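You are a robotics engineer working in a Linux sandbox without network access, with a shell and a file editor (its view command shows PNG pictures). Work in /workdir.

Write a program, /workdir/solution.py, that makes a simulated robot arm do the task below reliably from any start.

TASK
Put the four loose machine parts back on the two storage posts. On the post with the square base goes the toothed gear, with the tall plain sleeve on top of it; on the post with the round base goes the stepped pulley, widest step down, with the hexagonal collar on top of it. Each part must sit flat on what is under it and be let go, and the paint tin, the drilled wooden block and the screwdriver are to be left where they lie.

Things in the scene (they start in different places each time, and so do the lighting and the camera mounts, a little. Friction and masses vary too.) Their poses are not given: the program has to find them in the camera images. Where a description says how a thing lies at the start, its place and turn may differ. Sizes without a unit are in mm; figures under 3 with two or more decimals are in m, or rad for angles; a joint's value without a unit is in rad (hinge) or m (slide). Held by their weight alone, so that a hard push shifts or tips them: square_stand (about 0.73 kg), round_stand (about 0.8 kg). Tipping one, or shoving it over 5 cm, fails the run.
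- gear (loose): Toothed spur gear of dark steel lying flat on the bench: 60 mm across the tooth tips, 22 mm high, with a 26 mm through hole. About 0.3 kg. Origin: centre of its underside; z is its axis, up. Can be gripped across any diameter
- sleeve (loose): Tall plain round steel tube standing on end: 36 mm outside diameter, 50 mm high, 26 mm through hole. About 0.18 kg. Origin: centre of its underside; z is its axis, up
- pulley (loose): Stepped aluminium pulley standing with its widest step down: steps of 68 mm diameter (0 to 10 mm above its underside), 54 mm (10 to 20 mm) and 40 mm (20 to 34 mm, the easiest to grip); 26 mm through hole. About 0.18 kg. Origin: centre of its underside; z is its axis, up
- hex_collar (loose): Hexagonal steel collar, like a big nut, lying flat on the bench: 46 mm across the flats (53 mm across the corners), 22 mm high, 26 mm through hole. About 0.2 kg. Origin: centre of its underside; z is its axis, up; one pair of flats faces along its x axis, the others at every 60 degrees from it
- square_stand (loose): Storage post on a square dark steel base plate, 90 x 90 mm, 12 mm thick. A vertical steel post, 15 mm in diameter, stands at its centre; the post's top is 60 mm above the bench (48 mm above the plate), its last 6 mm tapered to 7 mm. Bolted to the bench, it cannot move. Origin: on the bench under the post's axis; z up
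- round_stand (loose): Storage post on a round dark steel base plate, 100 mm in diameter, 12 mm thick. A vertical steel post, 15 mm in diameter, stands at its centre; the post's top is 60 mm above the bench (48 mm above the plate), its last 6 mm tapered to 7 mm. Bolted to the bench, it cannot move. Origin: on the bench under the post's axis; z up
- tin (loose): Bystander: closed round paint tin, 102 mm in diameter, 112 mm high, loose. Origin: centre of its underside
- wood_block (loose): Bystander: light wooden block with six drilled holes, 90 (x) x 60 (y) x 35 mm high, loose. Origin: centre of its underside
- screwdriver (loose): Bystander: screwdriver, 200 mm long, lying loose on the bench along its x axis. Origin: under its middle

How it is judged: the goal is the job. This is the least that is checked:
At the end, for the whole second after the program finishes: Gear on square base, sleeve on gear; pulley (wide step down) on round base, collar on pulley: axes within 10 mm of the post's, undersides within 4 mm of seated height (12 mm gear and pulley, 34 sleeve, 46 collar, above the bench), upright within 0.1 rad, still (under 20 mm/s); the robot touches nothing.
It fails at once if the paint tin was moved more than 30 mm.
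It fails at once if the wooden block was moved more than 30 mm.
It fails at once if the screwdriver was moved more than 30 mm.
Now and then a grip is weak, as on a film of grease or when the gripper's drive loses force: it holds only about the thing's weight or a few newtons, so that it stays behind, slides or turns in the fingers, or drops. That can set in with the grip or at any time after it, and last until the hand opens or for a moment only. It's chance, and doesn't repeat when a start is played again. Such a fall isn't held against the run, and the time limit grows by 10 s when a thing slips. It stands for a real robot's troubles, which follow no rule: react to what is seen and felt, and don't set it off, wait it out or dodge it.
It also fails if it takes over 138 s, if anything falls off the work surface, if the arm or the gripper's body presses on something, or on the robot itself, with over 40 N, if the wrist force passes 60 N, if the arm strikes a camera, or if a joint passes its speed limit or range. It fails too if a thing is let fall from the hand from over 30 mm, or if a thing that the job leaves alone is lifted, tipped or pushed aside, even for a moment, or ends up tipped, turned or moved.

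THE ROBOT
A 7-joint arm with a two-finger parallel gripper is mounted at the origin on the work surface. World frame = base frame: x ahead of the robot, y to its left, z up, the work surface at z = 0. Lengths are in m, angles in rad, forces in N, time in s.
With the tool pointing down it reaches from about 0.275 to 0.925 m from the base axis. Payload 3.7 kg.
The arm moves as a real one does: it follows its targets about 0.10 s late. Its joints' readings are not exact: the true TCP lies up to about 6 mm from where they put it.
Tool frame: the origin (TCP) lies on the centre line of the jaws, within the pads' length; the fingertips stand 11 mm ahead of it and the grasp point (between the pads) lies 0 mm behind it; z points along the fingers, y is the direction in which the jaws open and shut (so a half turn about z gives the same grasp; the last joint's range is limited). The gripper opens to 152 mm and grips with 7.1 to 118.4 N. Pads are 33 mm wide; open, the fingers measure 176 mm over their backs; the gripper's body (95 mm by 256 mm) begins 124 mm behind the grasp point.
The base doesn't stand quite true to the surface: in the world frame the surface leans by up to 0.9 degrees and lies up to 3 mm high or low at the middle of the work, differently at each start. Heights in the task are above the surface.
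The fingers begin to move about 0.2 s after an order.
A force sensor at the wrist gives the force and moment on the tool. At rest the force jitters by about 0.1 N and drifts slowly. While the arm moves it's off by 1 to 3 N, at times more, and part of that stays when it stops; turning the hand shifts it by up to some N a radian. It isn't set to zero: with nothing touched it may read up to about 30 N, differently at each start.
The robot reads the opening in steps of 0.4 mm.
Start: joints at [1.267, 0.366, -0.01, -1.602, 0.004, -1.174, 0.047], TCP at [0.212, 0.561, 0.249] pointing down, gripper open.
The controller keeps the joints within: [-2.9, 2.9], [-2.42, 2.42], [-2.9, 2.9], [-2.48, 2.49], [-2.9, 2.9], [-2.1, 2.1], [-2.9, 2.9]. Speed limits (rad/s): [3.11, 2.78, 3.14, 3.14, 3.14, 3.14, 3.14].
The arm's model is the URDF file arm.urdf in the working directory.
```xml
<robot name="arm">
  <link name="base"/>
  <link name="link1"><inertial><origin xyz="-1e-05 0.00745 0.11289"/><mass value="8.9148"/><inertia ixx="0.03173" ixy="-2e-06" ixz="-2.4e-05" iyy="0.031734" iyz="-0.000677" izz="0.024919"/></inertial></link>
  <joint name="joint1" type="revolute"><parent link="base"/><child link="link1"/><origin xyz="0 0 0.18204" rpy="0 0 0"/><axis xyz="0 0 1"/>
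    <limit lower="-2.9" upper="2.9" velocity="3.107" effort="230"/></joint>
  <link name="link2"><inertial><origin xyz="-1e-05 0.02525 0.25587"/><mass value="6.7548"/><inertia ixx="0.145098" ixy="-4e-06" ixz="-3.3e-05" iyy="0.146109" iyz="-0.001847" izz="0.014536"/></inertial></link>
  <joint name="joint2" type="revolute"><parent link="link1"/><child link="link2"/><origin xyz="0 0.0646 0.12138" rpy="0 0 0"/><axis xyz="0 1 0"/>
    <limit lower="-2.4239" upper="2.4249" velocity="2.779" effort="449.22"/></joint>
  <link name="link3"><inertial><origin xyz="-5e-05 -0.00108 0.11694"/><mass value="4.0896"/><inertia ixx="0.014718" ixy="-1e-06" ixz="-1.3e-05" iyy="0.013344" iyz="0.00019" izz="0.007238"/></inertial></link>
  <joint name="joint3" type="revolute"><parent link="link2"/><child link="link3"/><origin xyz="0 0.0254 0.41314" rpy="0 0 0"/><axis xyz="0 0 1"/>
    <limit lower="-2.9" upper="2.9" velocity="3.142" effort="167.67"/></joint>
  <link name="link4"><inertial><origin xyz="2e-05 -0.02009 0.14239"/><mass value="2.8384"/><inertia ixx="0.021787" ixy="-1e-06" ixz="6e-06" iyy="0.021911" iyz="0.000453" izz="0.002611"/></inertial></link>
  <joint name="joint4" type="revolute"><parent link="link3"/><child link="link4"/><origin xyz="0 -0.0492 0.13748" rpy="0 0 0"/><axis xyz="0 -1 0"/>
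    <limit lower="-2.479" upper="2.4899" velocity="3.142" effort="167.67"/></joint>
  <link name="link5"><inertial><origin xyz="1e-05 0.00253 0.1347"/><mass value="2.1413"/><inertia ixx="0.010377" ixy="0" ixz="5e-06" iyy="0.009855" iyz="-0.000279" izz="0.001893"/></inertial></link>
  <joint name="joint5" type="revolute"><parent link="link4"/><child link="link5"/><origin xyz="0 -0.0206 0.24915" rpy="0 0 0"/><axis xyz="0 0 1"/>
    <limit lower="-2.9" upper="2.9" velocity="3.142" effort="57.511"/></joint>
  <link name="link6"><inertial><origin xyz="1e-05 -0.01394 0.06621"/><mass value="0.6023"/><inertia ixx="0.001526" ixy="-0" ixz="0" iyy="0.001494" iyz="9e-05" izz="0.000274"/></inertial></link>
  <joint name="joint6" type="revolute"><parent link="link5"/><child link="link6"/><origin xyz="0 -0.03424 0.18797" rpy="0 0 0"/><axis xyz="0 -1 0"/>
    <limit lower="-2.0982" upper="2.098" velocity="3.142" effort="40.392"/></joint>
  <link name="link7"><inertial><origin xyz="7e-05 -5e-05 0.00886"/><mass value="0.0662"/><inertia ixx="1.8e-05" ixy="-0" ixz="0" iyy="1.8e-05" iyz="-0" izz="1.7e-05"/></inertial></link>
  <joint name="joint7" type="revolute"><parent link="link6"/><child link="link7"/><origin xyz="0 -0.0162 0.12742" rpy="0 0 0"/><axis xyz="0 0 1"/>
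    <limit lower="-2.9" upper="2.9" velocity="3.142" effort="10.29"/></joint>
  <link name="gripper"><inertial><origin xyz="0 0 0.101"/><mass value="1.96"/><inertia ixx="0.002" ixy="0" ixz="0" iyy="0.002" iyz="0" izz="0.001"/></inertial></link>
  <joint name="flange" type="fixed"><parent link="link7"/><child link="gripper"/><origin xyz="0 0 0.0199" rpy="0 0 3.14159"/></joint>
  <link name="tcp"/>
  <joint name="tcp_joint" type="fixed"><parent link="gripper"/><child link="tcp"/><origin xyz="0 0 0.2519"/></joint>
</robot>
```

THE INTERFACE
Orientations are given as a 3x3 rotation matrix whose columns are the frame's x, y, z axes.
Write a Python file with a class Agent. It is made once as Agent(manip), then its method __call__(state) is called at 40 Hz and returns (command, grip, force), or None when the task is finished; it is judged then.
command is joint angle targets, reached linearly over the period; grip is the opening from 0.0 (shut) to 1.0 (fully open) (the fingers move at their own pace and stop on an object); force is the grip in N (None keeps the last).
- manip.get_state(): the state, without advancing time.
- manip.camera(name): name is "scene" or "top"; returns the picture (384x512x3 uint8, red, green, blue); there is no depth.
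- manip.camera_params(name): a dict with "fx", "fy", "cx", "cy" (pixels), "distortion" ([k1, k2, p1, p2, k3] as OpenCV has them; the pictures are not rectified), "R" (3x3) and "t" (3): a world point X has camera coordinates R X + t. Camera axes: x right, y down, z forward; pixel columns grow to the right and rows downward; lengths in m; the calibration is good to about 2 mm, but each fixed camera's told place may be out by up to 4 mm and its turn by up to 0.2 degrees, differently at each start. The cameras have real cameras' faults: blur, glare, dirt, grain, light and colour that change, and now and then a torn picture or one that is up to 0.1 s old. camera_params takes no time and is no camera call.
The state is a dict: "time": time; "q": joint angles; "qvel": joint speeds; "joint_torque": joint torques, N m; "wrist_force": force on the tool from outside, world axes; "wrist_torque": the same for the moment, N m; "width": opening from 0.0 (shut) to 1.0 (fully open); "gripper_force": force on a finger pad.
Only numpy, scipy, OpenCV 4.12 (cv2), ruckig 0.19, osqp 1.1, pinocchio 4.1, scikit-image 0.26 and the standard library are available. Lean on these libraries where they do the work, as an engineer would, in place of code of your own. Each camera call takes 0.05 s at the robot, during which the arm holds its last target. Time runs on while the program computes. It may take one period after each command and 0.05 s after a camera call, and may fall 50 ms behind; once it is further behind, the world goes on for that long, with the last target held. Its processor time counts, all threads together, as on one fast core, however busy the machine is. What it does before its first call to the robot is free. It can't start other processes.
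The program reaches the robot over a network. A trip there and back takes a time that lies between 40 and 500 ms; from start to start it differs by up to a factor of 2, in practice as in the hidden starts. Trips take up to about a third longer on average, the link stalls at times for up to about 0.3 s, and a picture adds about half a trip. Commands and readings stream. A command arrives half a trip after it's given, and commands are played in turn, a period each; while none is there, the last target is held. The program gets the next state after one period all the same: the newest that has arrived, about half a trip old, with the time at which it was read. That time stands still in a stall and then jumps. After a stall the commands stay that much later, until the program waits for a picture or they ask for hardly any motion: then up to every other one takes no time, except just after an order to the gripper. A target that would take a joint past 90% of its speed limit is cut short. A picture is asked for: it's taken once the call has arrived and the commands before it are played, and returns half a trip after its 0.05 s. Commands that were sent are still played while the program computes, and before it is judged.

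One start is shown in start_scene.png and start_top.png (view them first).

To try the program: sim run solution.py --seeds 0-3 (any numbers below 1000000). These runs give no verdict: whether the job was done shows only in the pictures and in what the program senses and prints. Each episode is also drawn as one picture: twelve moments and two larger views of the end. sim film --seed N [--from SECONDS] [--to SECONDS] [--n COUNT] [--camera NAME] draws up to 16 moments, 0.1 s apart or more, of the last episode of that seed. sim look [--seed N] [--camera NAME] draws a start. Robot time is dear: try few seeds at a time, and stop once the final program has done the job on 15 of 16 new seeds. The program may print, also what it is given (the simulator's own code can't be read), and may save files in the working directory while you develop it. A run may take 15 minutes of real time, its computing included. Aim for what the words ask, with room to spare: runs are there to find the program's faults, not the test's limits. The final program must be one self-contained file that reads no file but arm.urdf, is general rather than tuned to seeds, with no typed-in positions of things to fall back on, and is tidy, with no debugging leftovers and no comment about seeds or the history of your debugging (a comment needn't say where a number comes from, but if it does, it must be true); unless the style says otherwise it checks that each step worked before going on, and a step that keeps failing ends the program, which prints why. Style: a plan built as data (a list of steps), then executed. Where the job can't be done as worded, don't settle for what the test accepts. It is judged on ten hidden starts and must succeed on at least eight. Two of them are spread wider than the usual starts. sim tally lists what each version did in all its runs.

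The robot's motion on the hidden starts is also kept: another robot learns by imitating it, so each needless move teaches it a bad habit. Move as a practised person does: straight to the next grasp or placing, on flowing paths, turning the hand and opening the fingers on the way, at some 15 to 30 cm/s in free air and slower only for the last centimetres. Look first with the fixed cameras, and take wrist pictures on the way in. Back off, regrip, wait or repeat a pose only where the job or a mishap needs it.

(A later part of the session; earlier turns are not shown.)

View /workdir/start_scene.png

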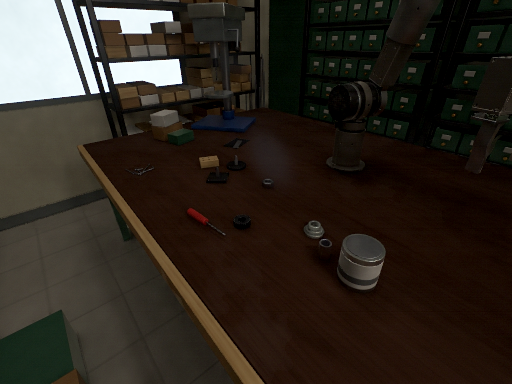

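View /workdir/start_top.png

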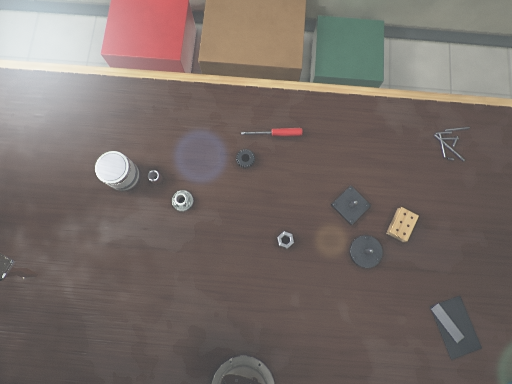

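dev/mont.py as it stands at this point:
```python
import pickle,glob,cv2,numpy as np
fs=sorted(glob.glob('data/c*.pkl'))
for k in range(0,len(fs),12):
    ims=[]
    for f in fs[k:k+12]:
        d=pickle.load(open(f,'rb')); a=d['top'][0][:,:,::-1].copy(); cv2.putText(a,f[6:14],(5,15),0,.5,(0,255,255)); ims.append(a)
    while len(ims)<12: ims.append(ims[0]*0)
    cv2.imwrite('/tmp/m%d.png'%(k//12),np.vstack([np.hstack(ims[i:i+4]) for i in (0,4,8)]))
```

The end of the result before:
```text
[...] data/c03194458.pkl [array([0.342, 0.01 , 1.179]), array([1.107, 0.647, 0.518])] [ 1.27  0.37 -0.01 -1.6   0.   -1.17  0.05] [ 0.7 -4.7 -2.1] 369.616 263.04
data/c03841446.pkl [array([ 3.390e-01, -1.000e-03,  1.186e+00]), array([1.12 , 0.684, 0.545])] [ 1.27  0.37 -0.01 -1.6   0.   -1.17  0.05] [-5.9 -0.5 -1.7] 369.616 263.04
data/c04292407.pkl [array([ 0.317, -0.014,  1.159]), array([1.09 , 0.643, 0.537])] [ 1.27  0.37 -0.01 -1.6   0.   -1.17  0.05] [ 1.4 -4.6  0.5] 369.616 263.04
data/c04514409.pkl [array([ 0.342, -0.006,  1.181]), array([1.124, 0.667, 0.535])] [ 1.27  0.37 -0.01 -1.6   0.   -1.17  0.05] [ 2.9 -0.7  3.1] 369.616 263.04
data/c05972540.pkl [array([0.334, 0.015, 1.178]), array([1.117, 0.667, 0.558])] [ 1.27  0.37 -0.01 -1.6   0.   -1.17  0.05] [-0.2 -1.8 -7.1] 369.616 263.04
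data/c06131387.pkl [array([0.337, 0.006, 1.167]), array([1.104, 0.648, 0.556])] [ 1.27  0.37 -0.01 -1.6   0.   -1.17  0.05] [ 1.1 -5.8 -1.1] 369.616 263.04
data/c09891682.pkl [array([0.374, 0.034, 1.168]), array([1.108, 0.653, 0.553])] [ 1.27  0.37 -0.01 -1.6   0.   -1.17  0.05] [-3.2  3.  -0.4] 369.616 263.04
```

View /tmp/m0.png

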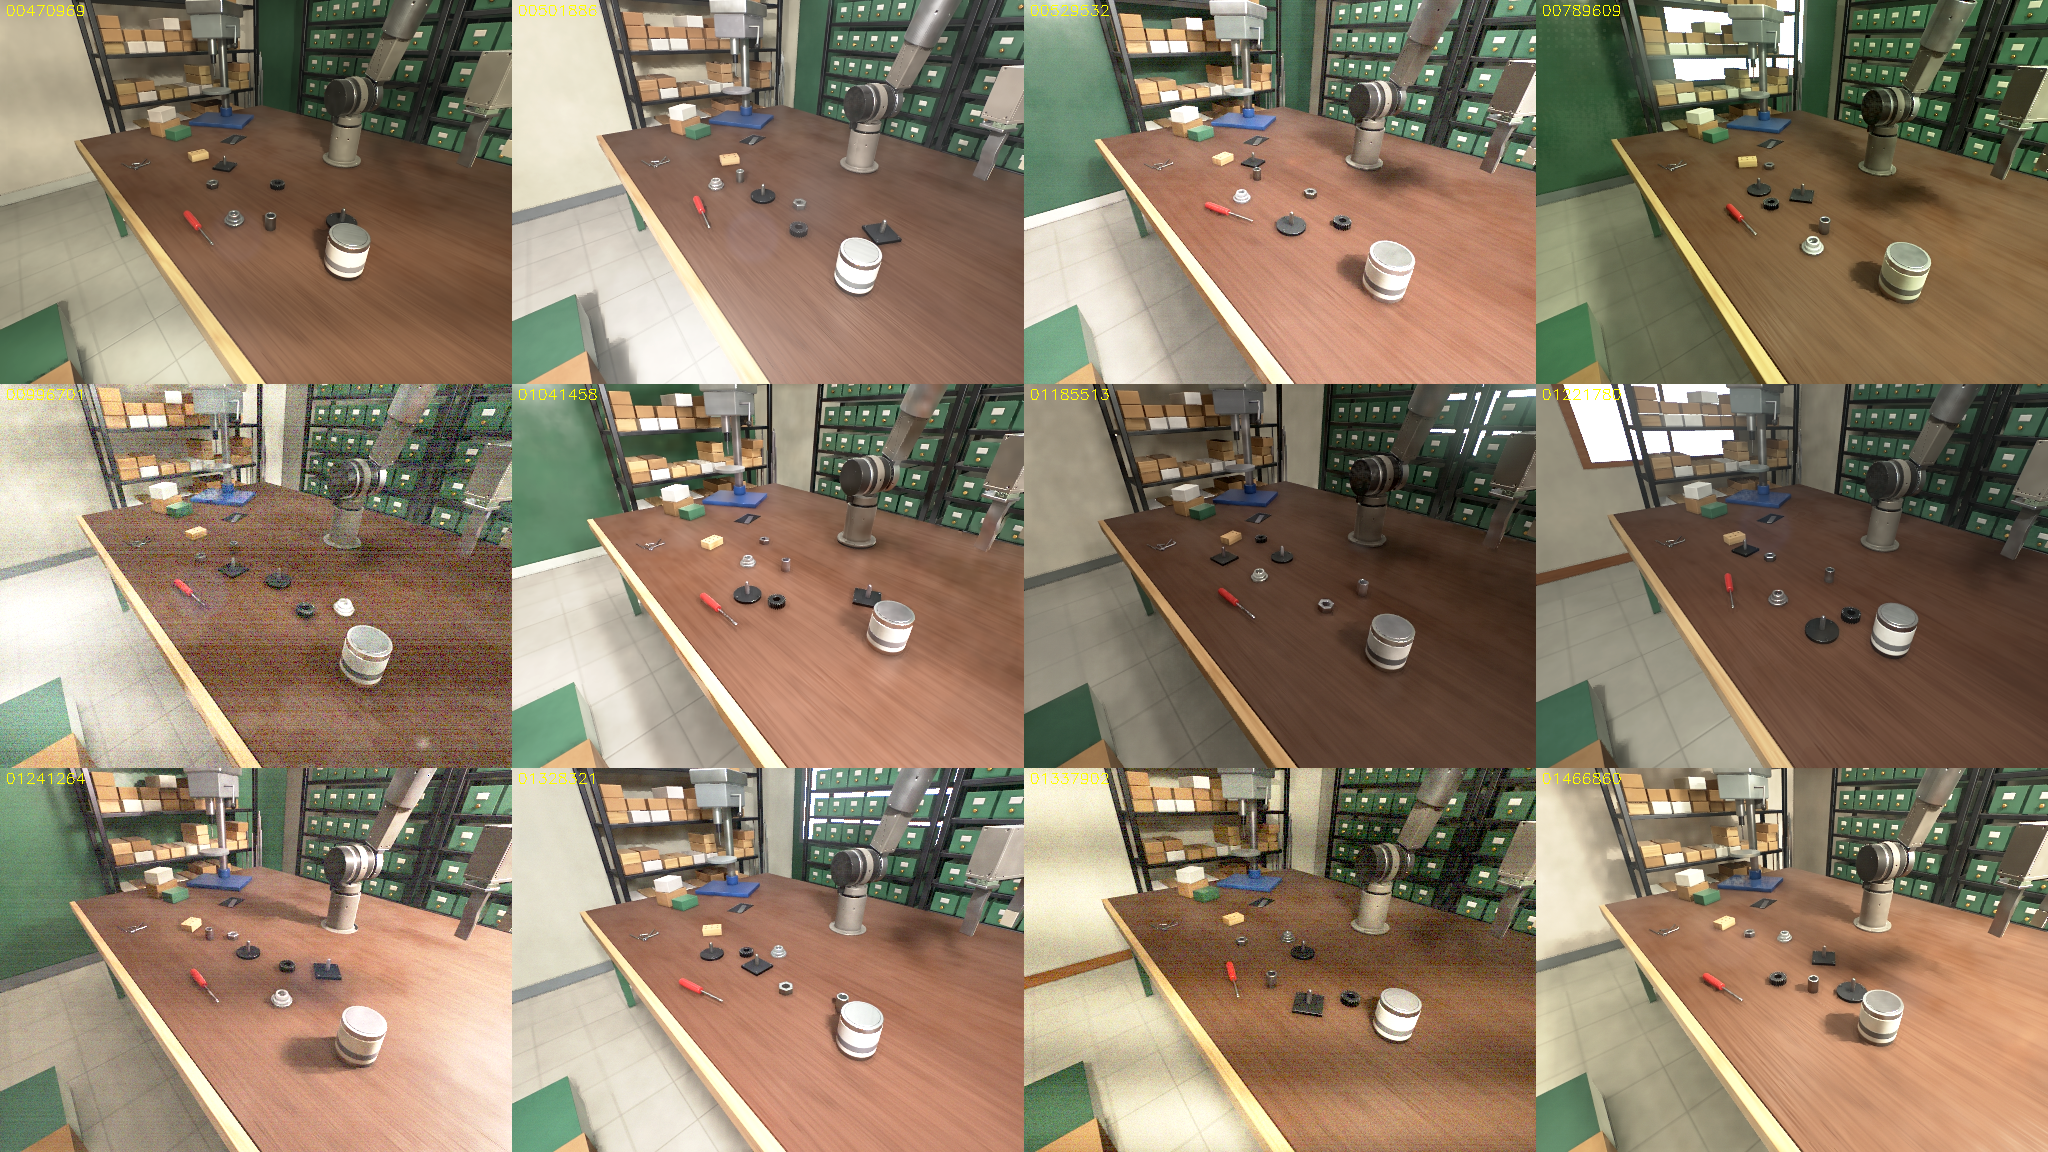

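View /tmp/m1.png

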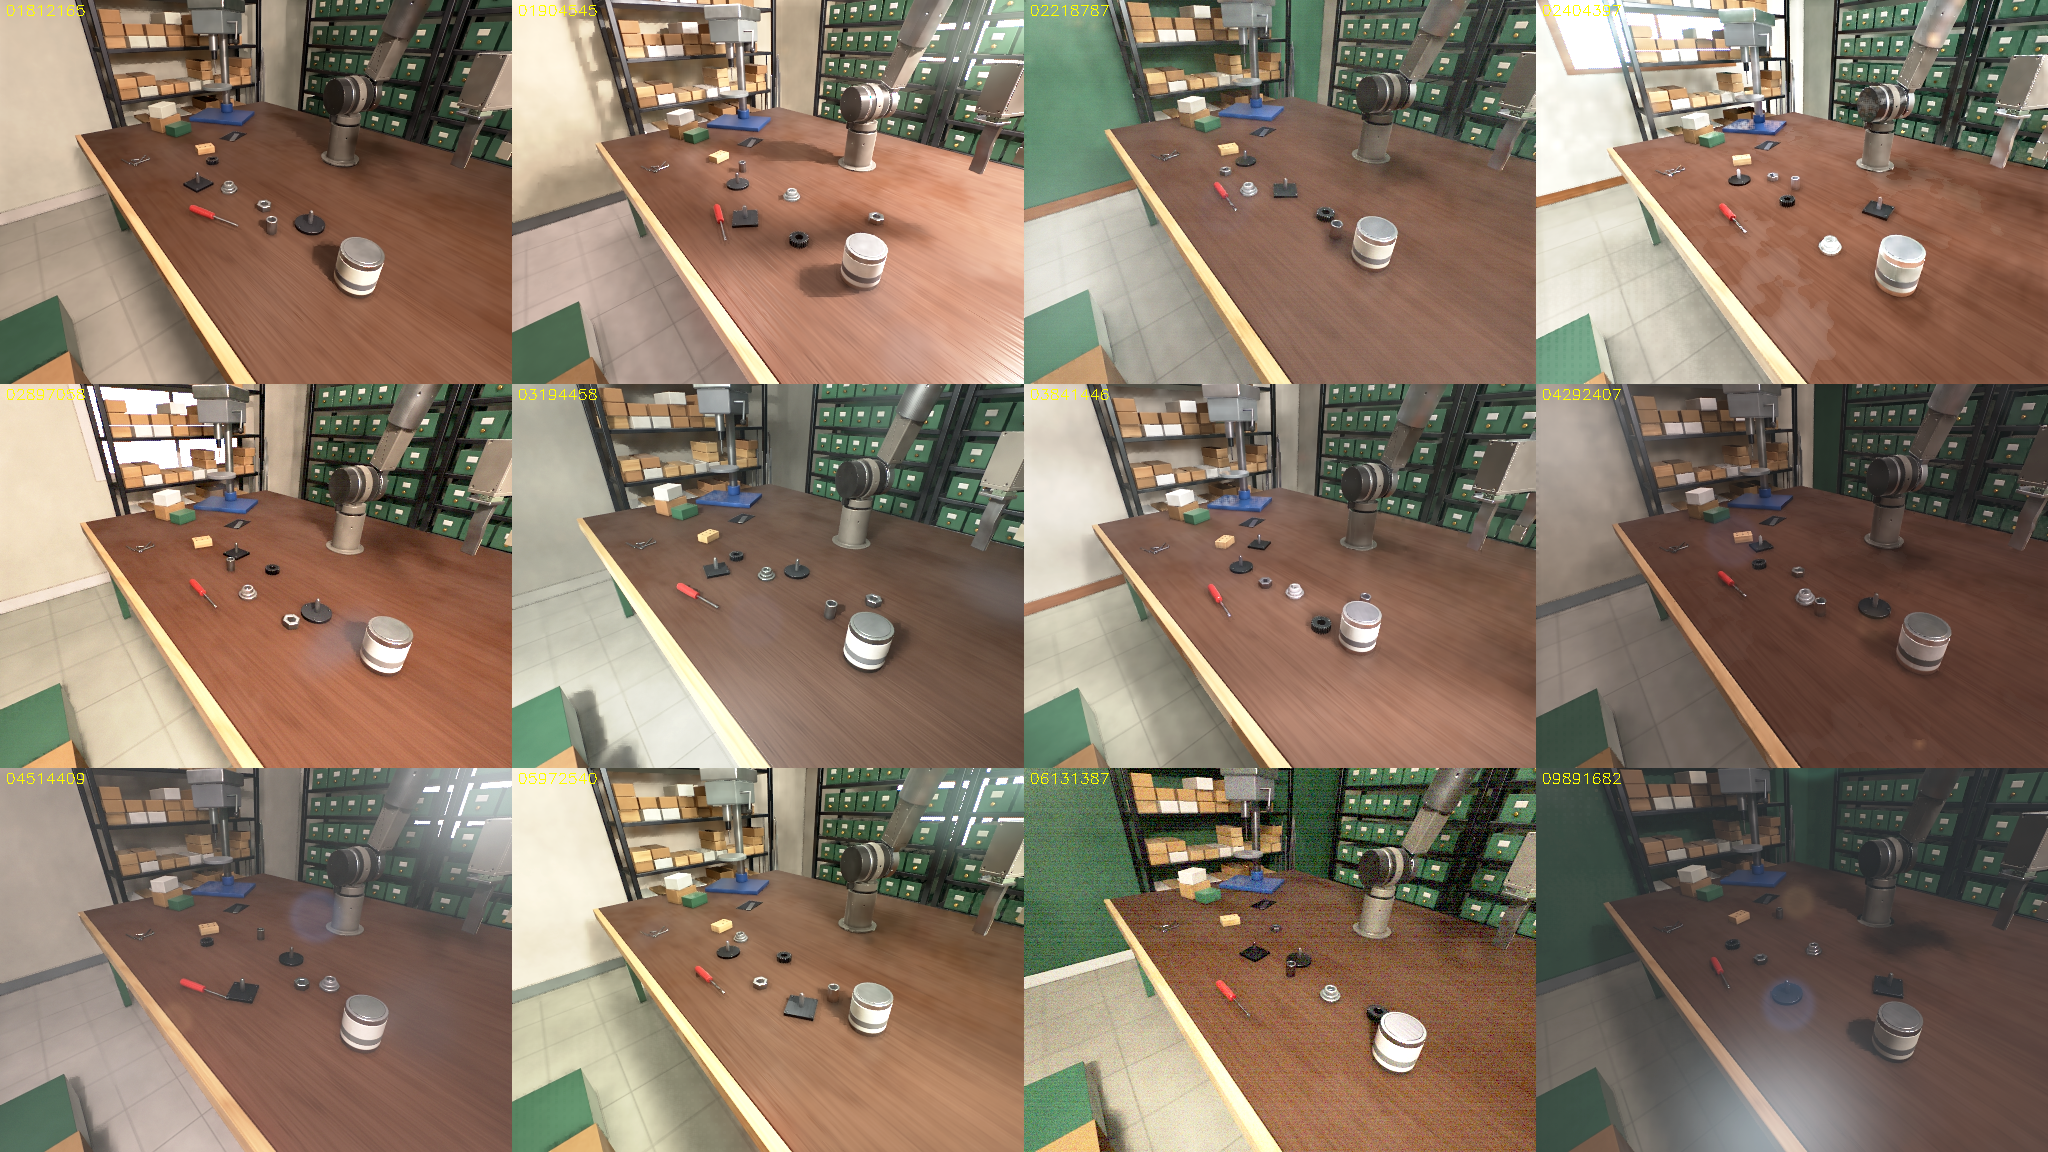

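```bash
cd /workdir; cat > dev/z.py <<'E'
import pickle,cv2,numpy as np
rows=[]
for t in ['01812165','02897058','01241264','05972540']:
    d=pickle.load(open('data/c%s.pkl'%t,'rb'))
    a=np.array(d['top'],float)[:,110:280,70:410,::-1]
    print(t,a.mean((1,2,3)),(a[0]-a[1]).std()/1.41)
    rows.append(np.hstack([cv2.resize(x.astype('uint8'),None,fx=3,fy=3,interpolation=cv2.INTER_CUBIC) for x in (a[0],a.mean(0))]))
cv2.imwrite('/tmp/a.png',np.vstack(rows))
E
python3 dev/z.py; python3 -c "import mujoco; print(mujoco.__version__)"; python3 -c "import torch"
```

View /tmp/a.png

```text
01812165 [178.45942907 176.65519031 177.7583391 ] 11.38115070391612
02897058 [152.07321223 162.09267013 163.53675894] 16.64238125409251
01241264 [99.84592272 99.46637255 96.82822376] 10.773554841201001
05972540 [95.37108997 96.68322376 96.09416955] 11.240600908897058
3.10.0
Traceback (most recent call last):
  File "<string>", line 1, in <module>
    import torch
ModuleNotFoundError: No module named 'torch'
```

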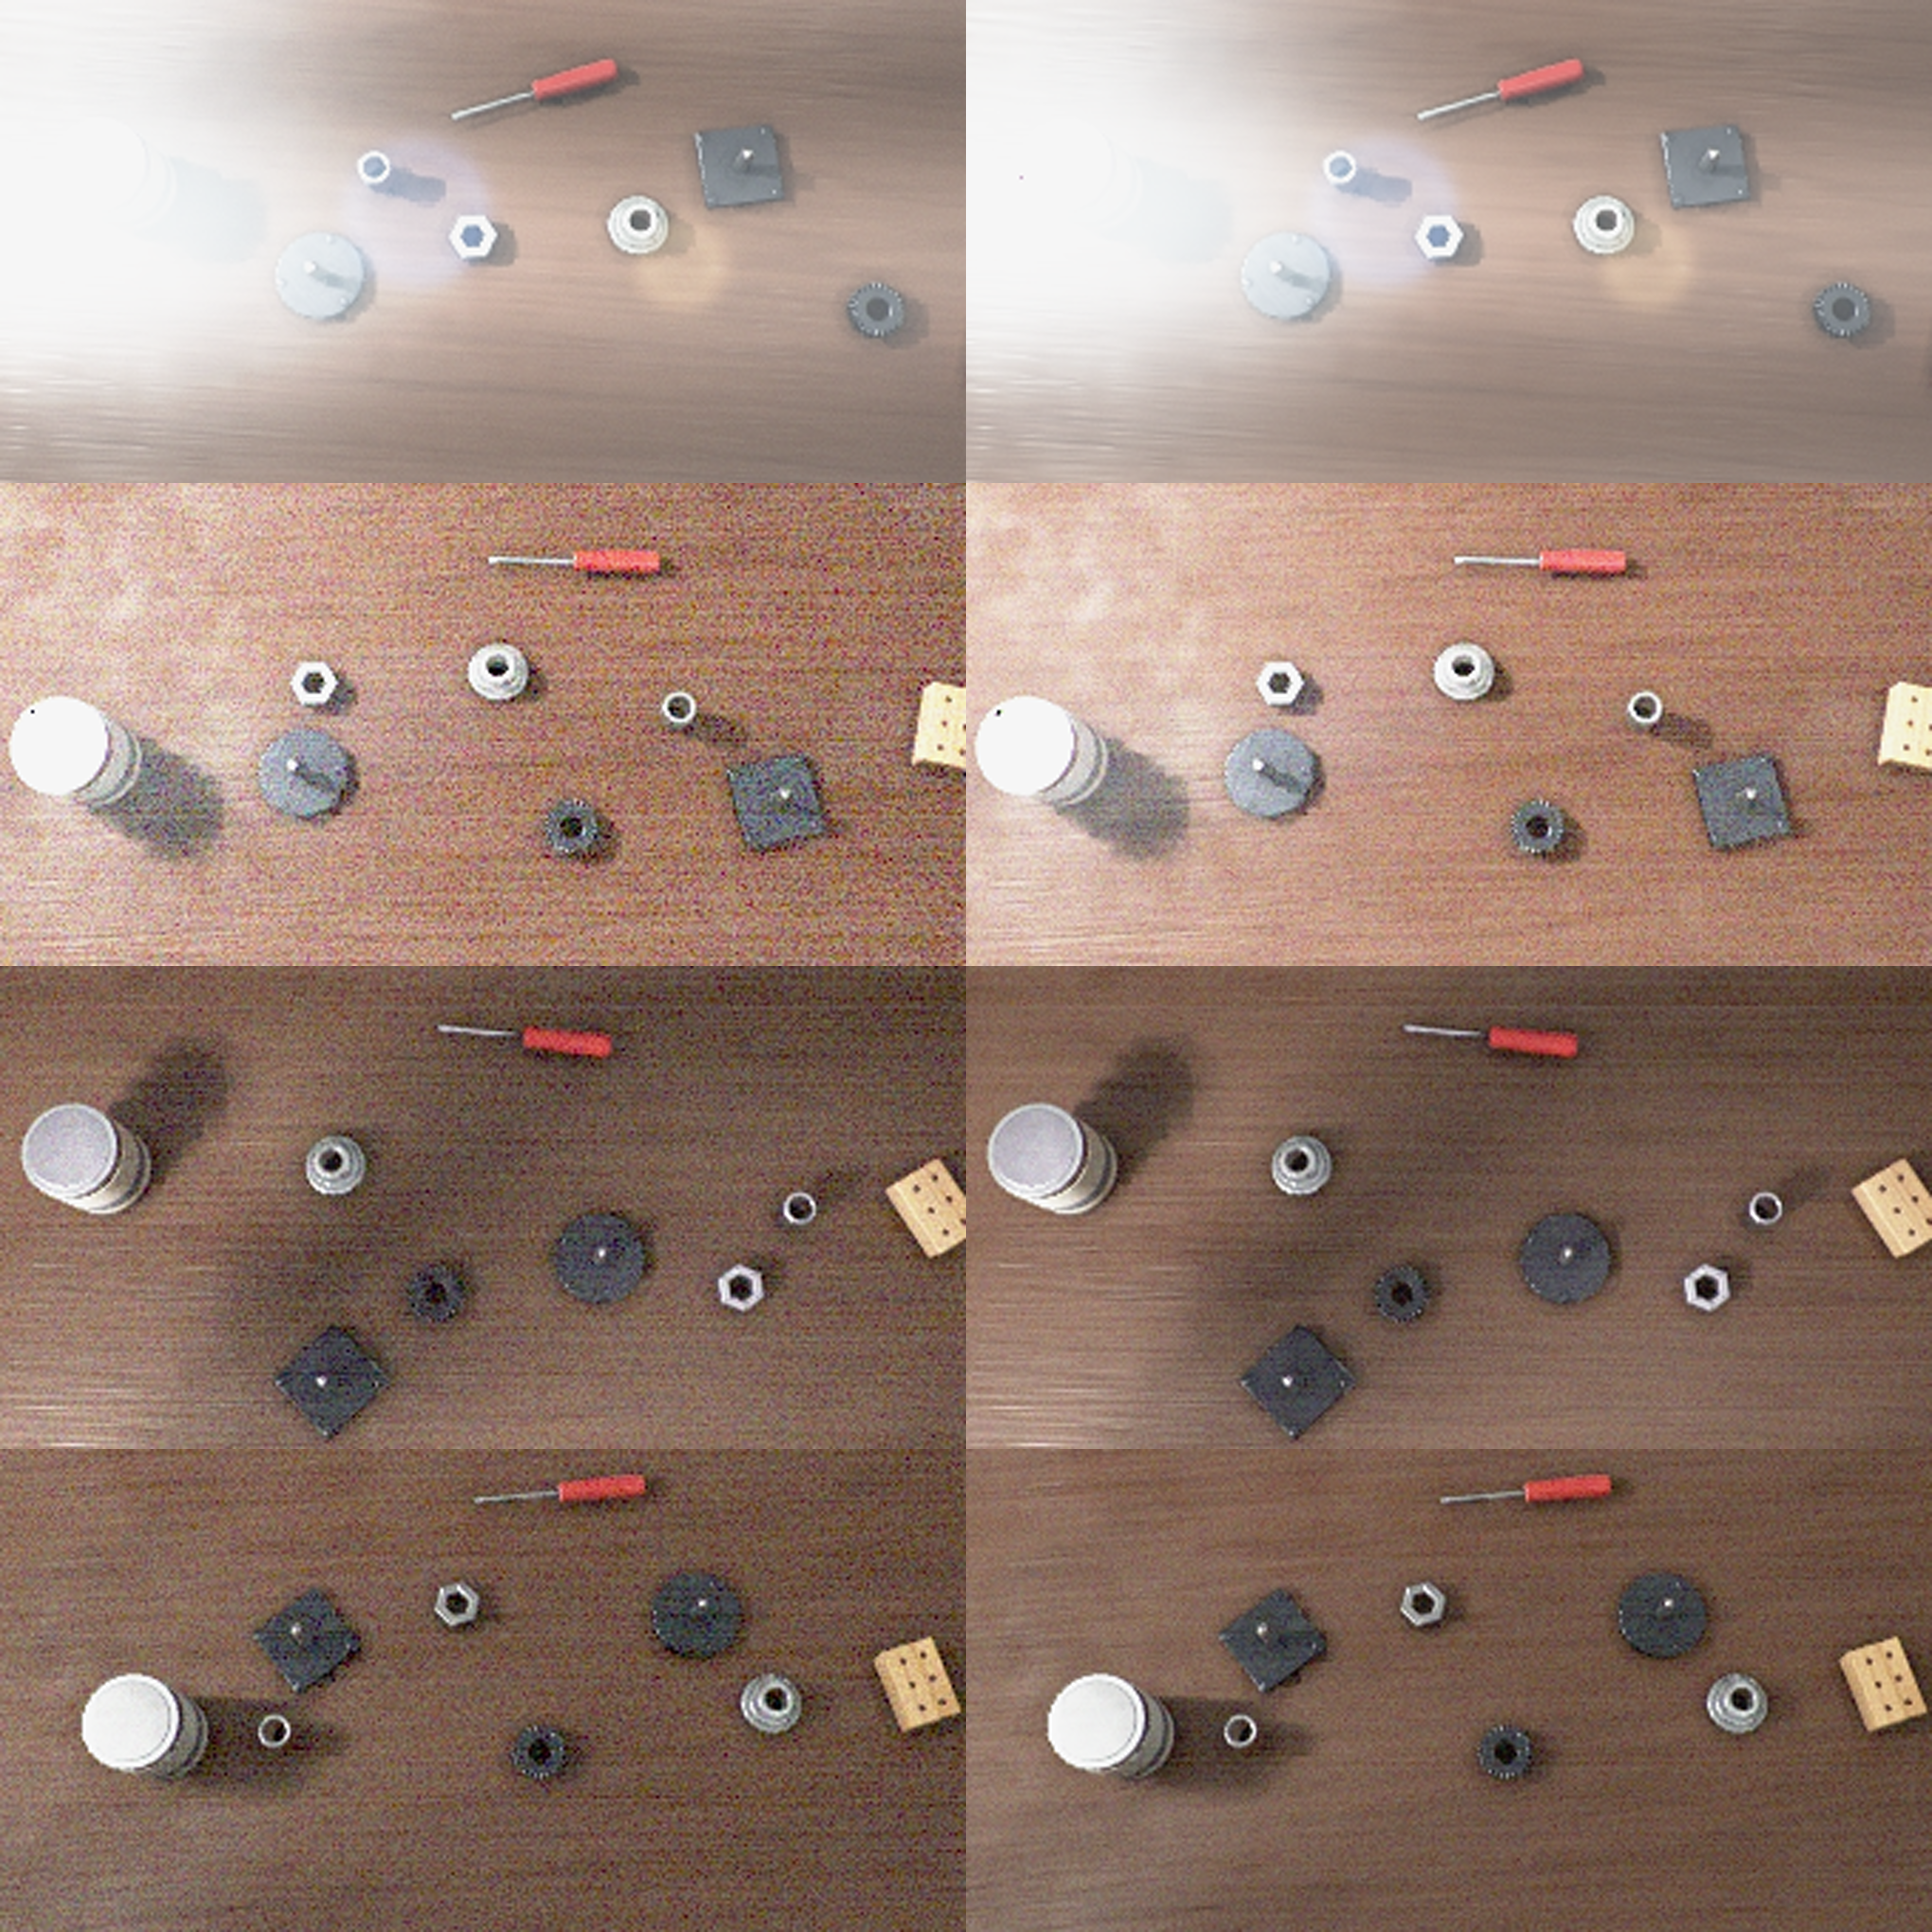

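```bash
cd /workdir; cat > dev/p1.py <<'E'
import pickle,glob,cv2,numpy as np,time,sys
cv2.setNumThreads(1)
CELL=.003; X0,Y0,NX,NY=.15,-.66,250,440
class View:
    def __init__(s,p,frames):
        s.K=np.array([[p['fx'],0,p['cx']],[0,p['fy'],p['cy']],[0,0,1]]); s.R=p['R']; s.t=p['t']
        a=np.mean(frames,0).astype('f4')
        a=cv2.undistort(a,s.K,p['distortion']); s.rgb=a
        s.P=s.K@np.c_[s.R,s.t]
        l=np.log(a+20)
        s.f=np.dstack([np.log(a.mean(2)+20), cv2.GaussianBlur(l[...,0]-.5*(l[...,1]+l[...,2]),(0,0),.8)])
        s.cache={}
    def proj(s,X):
        u=np.asarray(X)@s.P[:,:3].T+s.P[:,3]; return u[...,:2]/u[...,2:]
    def field(s,h):
        if h not in s.cache:
            H=s.P@np.array([[0,CELL,X0],[CELL,0,Y0],[0,0,h],[0,0,1]])
            o=cv2.warpPerspective(s.f,H,(NY,NX),flags=cv2.INTER_LINEAR|cv2.WARP_INVERSE_MAP,borderMode=cv2.BORDER_REPLICATE)
            gx=cv2.Sobel(o,-1,0,1); gy=cv2.Sobel(o,-1,1,0)
            m=np.hypot(gx,gy)
            eps=cv2.resize(cv2.blur(cv2.resize(m,None,fx=.25,fy=.25,interpolation=cv2.INTER_AREA),(9,9)),(NY,NX))
            n=np.sqrt(m*m+(1.5*eps)**2)+1e-3
            s.cache[h]=[(np.ascontiguousarray(gx[...,c]/n[...,c]),np.ascontiguousarray(gy[...,c]/n[...,c])) for c in (0,1)]
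        return s.cache[h]
def poly(n,r,yaw=0):
    a=yaw+(np.arange(n)+.5)*2*np.pi/n; return np.c_[np.cos(a),np.sin(a)]*r/np.cos(np.pi/n)
def kern(v):
    R=int(np.abs(v).max()/CELL)+3; S=4; N=2*R+1
    m=np.zeros((N*S,N*S),'u1')
    cv2.fillConvexPoly(m,np.round(((v[:,::-1]/CELL+R+.5)*S-.5)*16).astype('i4'),255,cv2.LINE_8,4)
    m=cv2.resize(m.astype('f4'),(N,N),interpolation=cv2.INTER_AREA)
    gx=cv2.Sobel(m,-1,0,1); gy=cv2.Sobel(m,-1,1,0); n=np.hypot(gx,gy).sum()
    return gx/n,gy/n
# rim: n, r, h, wL (inside brighter), wAbsL, wC (inside greyer)
M={'gear':[(32,.029,.022,0,.5,1),(32,.013,.022,-1,0,0)],
'sleeve':[(32,.019,.05,1,0,.3),(32,.012,.05,-1,0,0)],
'pulley':[(32,.034,.01,1,0,1),(32,.013,.034,-1,0,0)],
'collar':[(6,.023,.022,1,0,.7),(32,.013,.022,-1,0,0)],
'round':[(32,.05,.012,0,.7,1),(32,.005,.058,.4,0,0)],
'square':[(4,.045,.012,0,.7,1),(32,.005,.058,.4,0,0)],
'tin':[(32,.051,.112,1,0,1)]}
def score(v,name):
    rims=M[name]; tot=0; W=0; Y=None
    for n,r,h,wl,wa,wc in rims:
        yaws=[0] if n>8 else np.arange(0,2*np.pi/n-1e-6,np.radians(15 if n==6 else 10))
        f=v.field(h); o=[]
        for y in yaws:
            k=kern(poly(n,r,y))
            c=lambda F:cv2.filter2D(F[0],-1,k[0])+cv2.filter2D(F[1],-1,k[1])
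            L=c(f[0]); o.append(wl*L+wa*np.abs(L)-(wc*c(f[1]) if wc else 0))
        tot=tot+np.max(o,0); W+=abs(wl)+wa+wc
    return tot/W
if __name__=='__main__':
  ims=[]
  for f in sorted(glob.glob('data/c*.pkl')):
    d=pickle.load(open(f,'rb')); t0=time.process_time()
    V=[View(d['p_'+c],d[c]) for c in('top','scene')]
    out=f[6:14]; im=V[0].rgb[...,::-1].astype('u1').copy()
    for name in M:
        a,b=[score(v,name) for v in V]
        b=cv2.dilate(b,np.ones((7,7)))
        S=a+.6*b
        i=np.unravel_index(S.argmax(),S.shape); S2=S.copy(); cv2.circle(S2,(int(i[1]),int(i[0])),12,0,-1)
        j=np.unravel_index(S2.argmax(),S.shape)
        out+=' %s %.2f %.2f|%.2f %.2f'%(name[:3],a[i],b[i],a[j],b[j])
        u=V[0].proj([X0+i[0]*CELL,Y0+i[1]*CELL,0]); cv2.putText(im,name[:3],(int(u[0]),int(u[1])+22),0,.45,(0,255,255))
    print(out,'%.2f'%(time.process_time()-t0)); ims.append(im[90:300,60:460])
  cv2.imwrite('/tmp/a.png',np.vstack([np.hstack(ims[i:i+4]) for i in range(0,24,4)]))
E
python3 dev/p1.py
```

View /tmp/a.png

```text
00470969 gea 0.78 0.59|0.72 0.63 sle 0.74 0.72|0.56 0.18 pul 0.82 0.54|0.48 0.24 col 0.87 0.69|0.66 0.35 rou 0.76 0.56|0.53 0.56 squ 0.71 0.57|0.56 0.47 tin 0.86 0.68|0.32 0.16 7.33
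00501886 gea 0.74 0.74|0.75 0.60 sle 0.75 0.44|0.58 0.16 pul 0.86 0.59|0.40 0.29 col 0.89 0.82|0.71 0.42 rou 0.73 0.73|0.52 0.63 squ 0.64 0.64|0.53 0.61 tin 0.84 0.75|0.21 0.39 7.21
00529532 gea 0.79 0.70|0.69 0.75 sle 0.82 0.51|0.57 0.16 pul 0.85 0.64|0.49 0.22 col 0.89 0.81|0.80 0.53 rou 0.72 0.59|0.56 0.56 squ 0.71 0.60|0.55 0.55 tin 0.89 0.87|0.31 0.25 6.52
00789609 gea 0.76 0.64|0.71 0.72 sle 0.74 0.73|0.54 0.13 pul 0.83 0.68|0.46 0.21 col 0.86 0.72|0.68 0.46 rou 0.71 0.59|0.55 0.60 squ 0.74 0.65|0.52 0.56 tin 0.88 0.87|0.33 0.28 5.83
00996701 gea 0.77 0.55|0.80 0.45 sle 0.80 0.53|0.60 0.10 pul 0.86 0.51|0.58 0.21 col 0.88 0.59|0.59 0.33 rou 0.85 0.50|0.59 0.49 squ 0.78 0.51|0.59 0.45 tin 0.68 0.73|0.55 0.12 6.27
01041458 gea 0.70 0.69|0.71 0.59 sle 0.69 0.62|0.54 0.19 pul 0.85 0.62|0.38 0.31 col 0.88 0.59|0.47 0.62 rou 0.67 0.66|0.54 0.53 squ 0.73 0.61|0.56 0.58 tin 0.87 0.74|0.45 0.09 6.58
01185513 gea 0.80 0.68|0.75 0.76 sle 0.76 0.56|0.57 0.15 pul 0.81 0.71|0.47 0.23 col 0.87 0.87|0.74 0.45 rou 0.81 0.66|0.58 0.57 squ 0.81 0.59|0.55 0.53 tin 0.59 0.83|0.48 0.04 6.75
01221780 gea 0.75 0.59|0.74 0.58 sle 0.78 0.66|0.64 0.05 pul 0.86 0.64|0.42 0.33 col 0.88 0.63|0.73 0.42 rou 0.77 0.77|0.58 0.31 squ 0.52 0.60|0.64 0.35 tin 0.86 0.80|0.47 -0.00 6.51
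01241264 gea 0.69 0.69|0.65 0.62 sle 0.74 0.51|0.62 0.07 pul 0.80 0.67|0.40 0.17 col 0.86 0.73|0.44 0.54 rou 0.63 0.61|0.58 0.55 squ 0.65 0.59|0.51 0.58 tin 0.77 0.90|0.48 0.09 6.18
01328321 gea 0.71 0.77|0.71 0.63 sle 0.70 0.73|0.62 0.13 pul 0.81 0.57|0.46 0.28 col 0.86 0.88|0.58 0.43 rou 0.63 0.66|0.50 0.57 squ 0.63 0.61|0.52 0.60 tin 0.80 0.83|0.28 0.40 7.25
01337902 gea 0.75 0.62|0.71 0.56 sle 0.73 0.69|0.60 0.10 pul 0.79 0.22|0.45 0.30 col 0.89 0.68|0.73 0.39 rou 0.67 0.59|0.53 0.52 squ 0.70 0.62|0.53 0.49 tin 0.72 0.72|0.27 0.18 6.12
01466860 gea 0.73 0.70|0.69 0.68 sle 0.71 0.73|0.64 0.02 pul 0.80 0.41|0.41 0.27 col 0.83 0.67|0.53 0.51 rou 0.62 0.59|0.62 0.53 squ 0.65 0.65|0.51 0.54 tin 0.80 0.81|0.42 0.14 6.51
01812165 gea 0.75 0.58|0.62 0.75 sle 0.70 0.73|0.56 0.14 pul 0.83 0.64|0.44 0.33 col 0.67 0.82|0.52 0.55 rou 0.60 0.65|0.57 0.60 squ 0.68 0.64|0.46 0.56 tin 0.15 0.78|0.34 0.25 6.76
01904545 gea 0.73 0.72|0.68 0.78 sle 0.75 0.48|0.62 0.02 pul 0.80 0.61|0.40 0.38 col 0.85 0.82|0.58 0.47 rou 0.71 0.62|0.55 0.55 squ 0.66 0.57|0.55 0.57 tin 0.75 0.87|0.51 0.09 8.35
02218787 gea 0.76 0.71|0.72 0.67 sle 0.73 0.67|0.62 0.02 pul 0.83 0.54|0.43 0.34 col 0.87 0.70|0.59 0.46 rou 0.78 0.60|0.53 0.56 squ 0.70 0.63|0.56 0.57 tin 0.89 0.87|0.23 0.37 7.29
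02404397 gea 0.71 0.66|0.70 0.60 sle 0.81 0.72|0.61 0.02 pul 0.80 0.56|0.43 0.33 col 0.90 0.60|0.55 0.46 rou 0.73 0.60|0.57 0.57 squ 0.74 0.63|0.54 0.53 tin 0.84 0.84|0.52 0.10 7.68
02897058 gea 0.70 0.63|0.65 0.68 sle 0.72 0.50|0.54 0.14 pul 0.78 0.65|0.40 0.27 col 0.80 0.81|0.49 0.39 rou 0.65 0.65|0.48 0.54 squ 0.71 0.53|0.50 0.53 tin 0.80 0.81|0.22 0.40 6.29
03194458 gea 0.82 0.65|0.73 0.67 sle 0.73 0.73|0.63 0.02 pul 0.82 0.54|0.53 0.16 col 0.87 0.75|0.60 0.42 rou 0.76 0.60|0.54 0.52 squ 0.73 0.58|0.53 0.55 tin 0.80 0.72|0.50 0.09 6.32
03841446 gea 0.70 0.74|0.72 0.70 sle 0.71 0.64|0.60 0.10 pul 0.85 0.63|0.40 0.24 col 0.87 0.80|0.63 0.48 rou 0.67 0.63|0.55 0.57 squ 0.72 0.64|0.54 0.61 tin 0.85 0.86|0.39 0.12 6.45
04292407 gea 0.73 0.63|0.72 0.59 sle 0.73 0.57|0.59 0.03 pul 0.83 0.58|0.38 0.33 col 0.90 0.69|0.68 0.39 rou 0.82 0.64|0.55 0.52 squ 0.70 0.51|0.59 0.60 tin 0.87 0.84|0.52 0.12 6.72
04514409 gea 0.73 0.53|0.69 0.56 sle 0.76 0.28|0.57 0.06 pul 0.77 0.68|0.39 0.30 col 0.85 0.59|0.55 0.61 rou 0.63 0.66|0.51 0.57 squ 0.59 0.61|0.53 0.64 tin 0.83 0.78|0.44 0.08 6.59
05972540 gea 0.68 0.77|0.71 0.70 sle 0.71 0.67|0.60 0.05 pul 0.82 0.33|0.41 0.25 col 0.84 0.87|0.51 0.52 rou 0.55 0.57|0.57 0.49 squ 0.59 0.61|0.49 0.38 tin 0.84 0.83|0.25 0.22 6.77
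06131387 gea 0.83 0.53|0.75 0.42 sle 0.77 0.48|0.64 0.15 pul 0.82 0.68|0.55 0.20 col 0.87 0.40|0.71 0.45 rou 0.64 0.56|0.58 0.51 squ 0.62 0.57|0.56 0.51 tin 0.71 0.76|0.40 0.13 6.56
09891682 gea 0.71 0.65|0.79 0.52 sle 0.77 0.16|0.51 0.40 pul 0.86 0.48|0.50 0.26 col 0.88 0.73|0.73 0.30 rou 0.66 0.60|0.49 0.57 squ 0.69 0.59|0.52 0.51 tin 0.84 0.77|0.43 0.15 6.70
```

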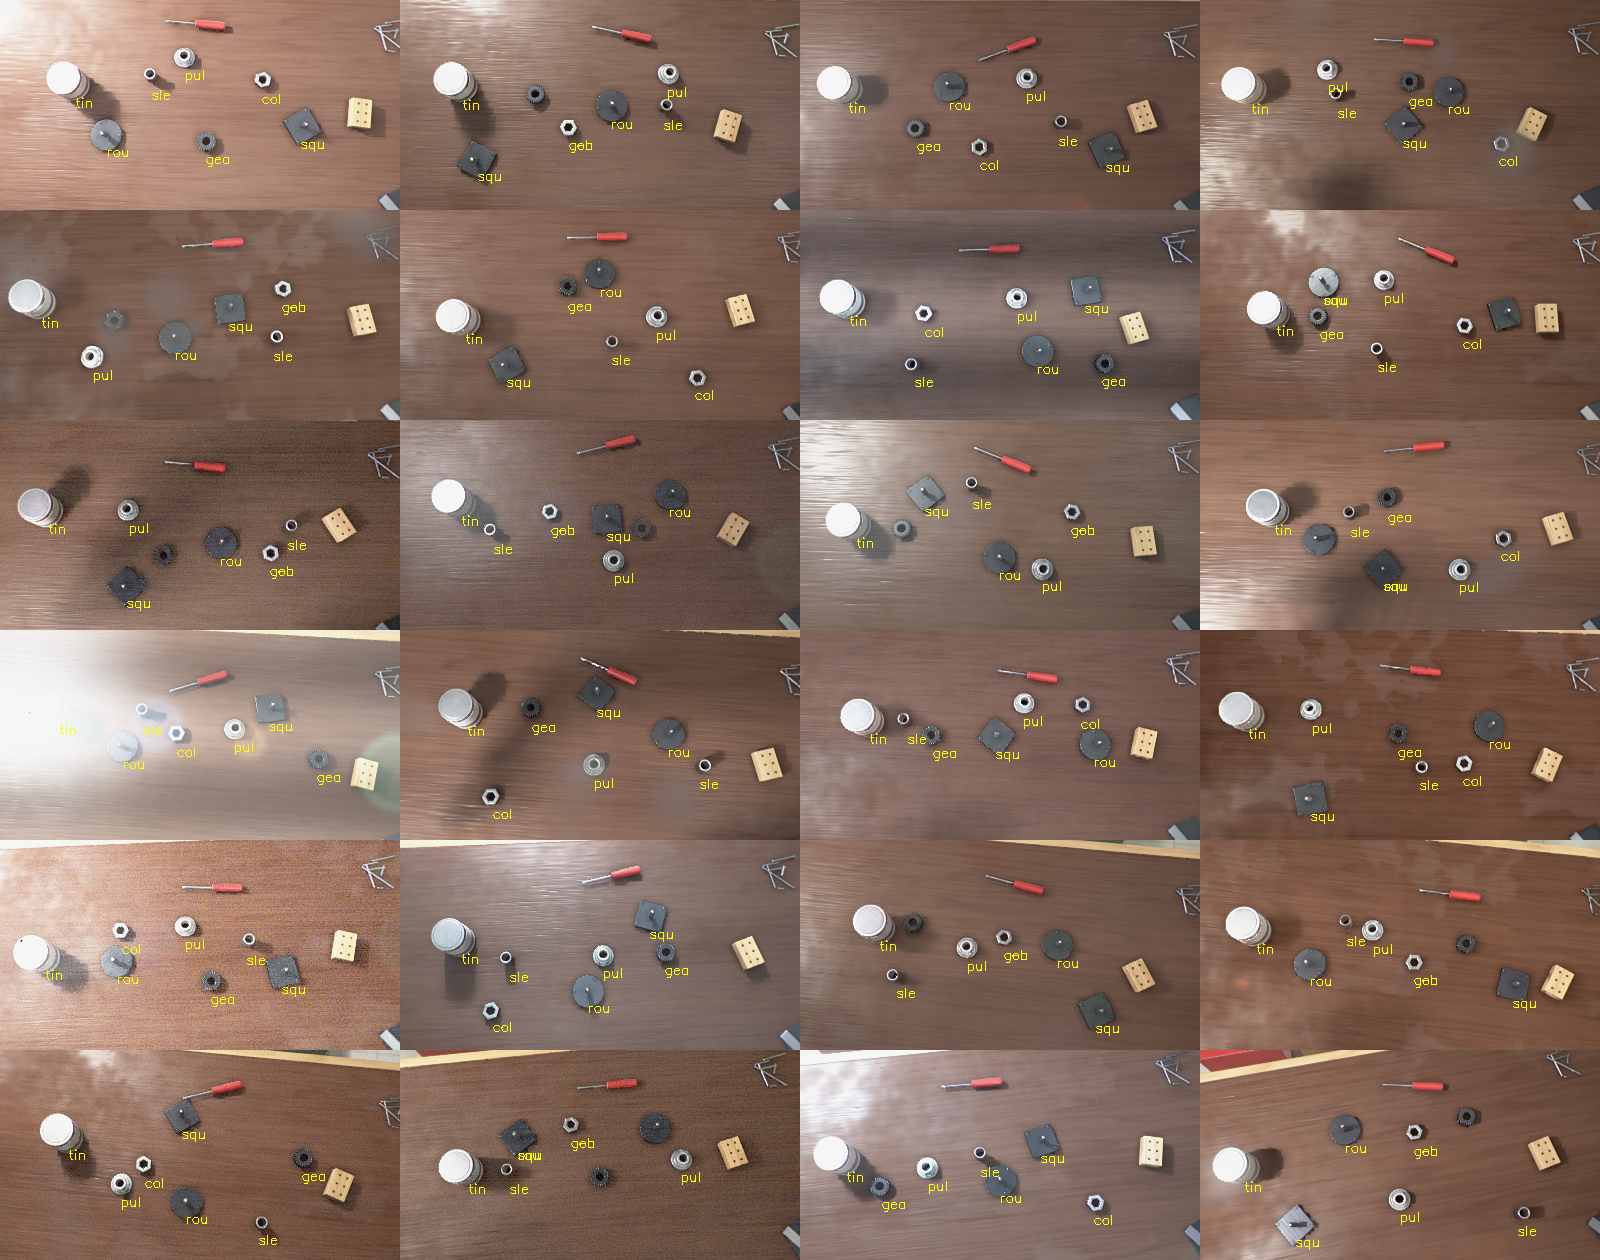

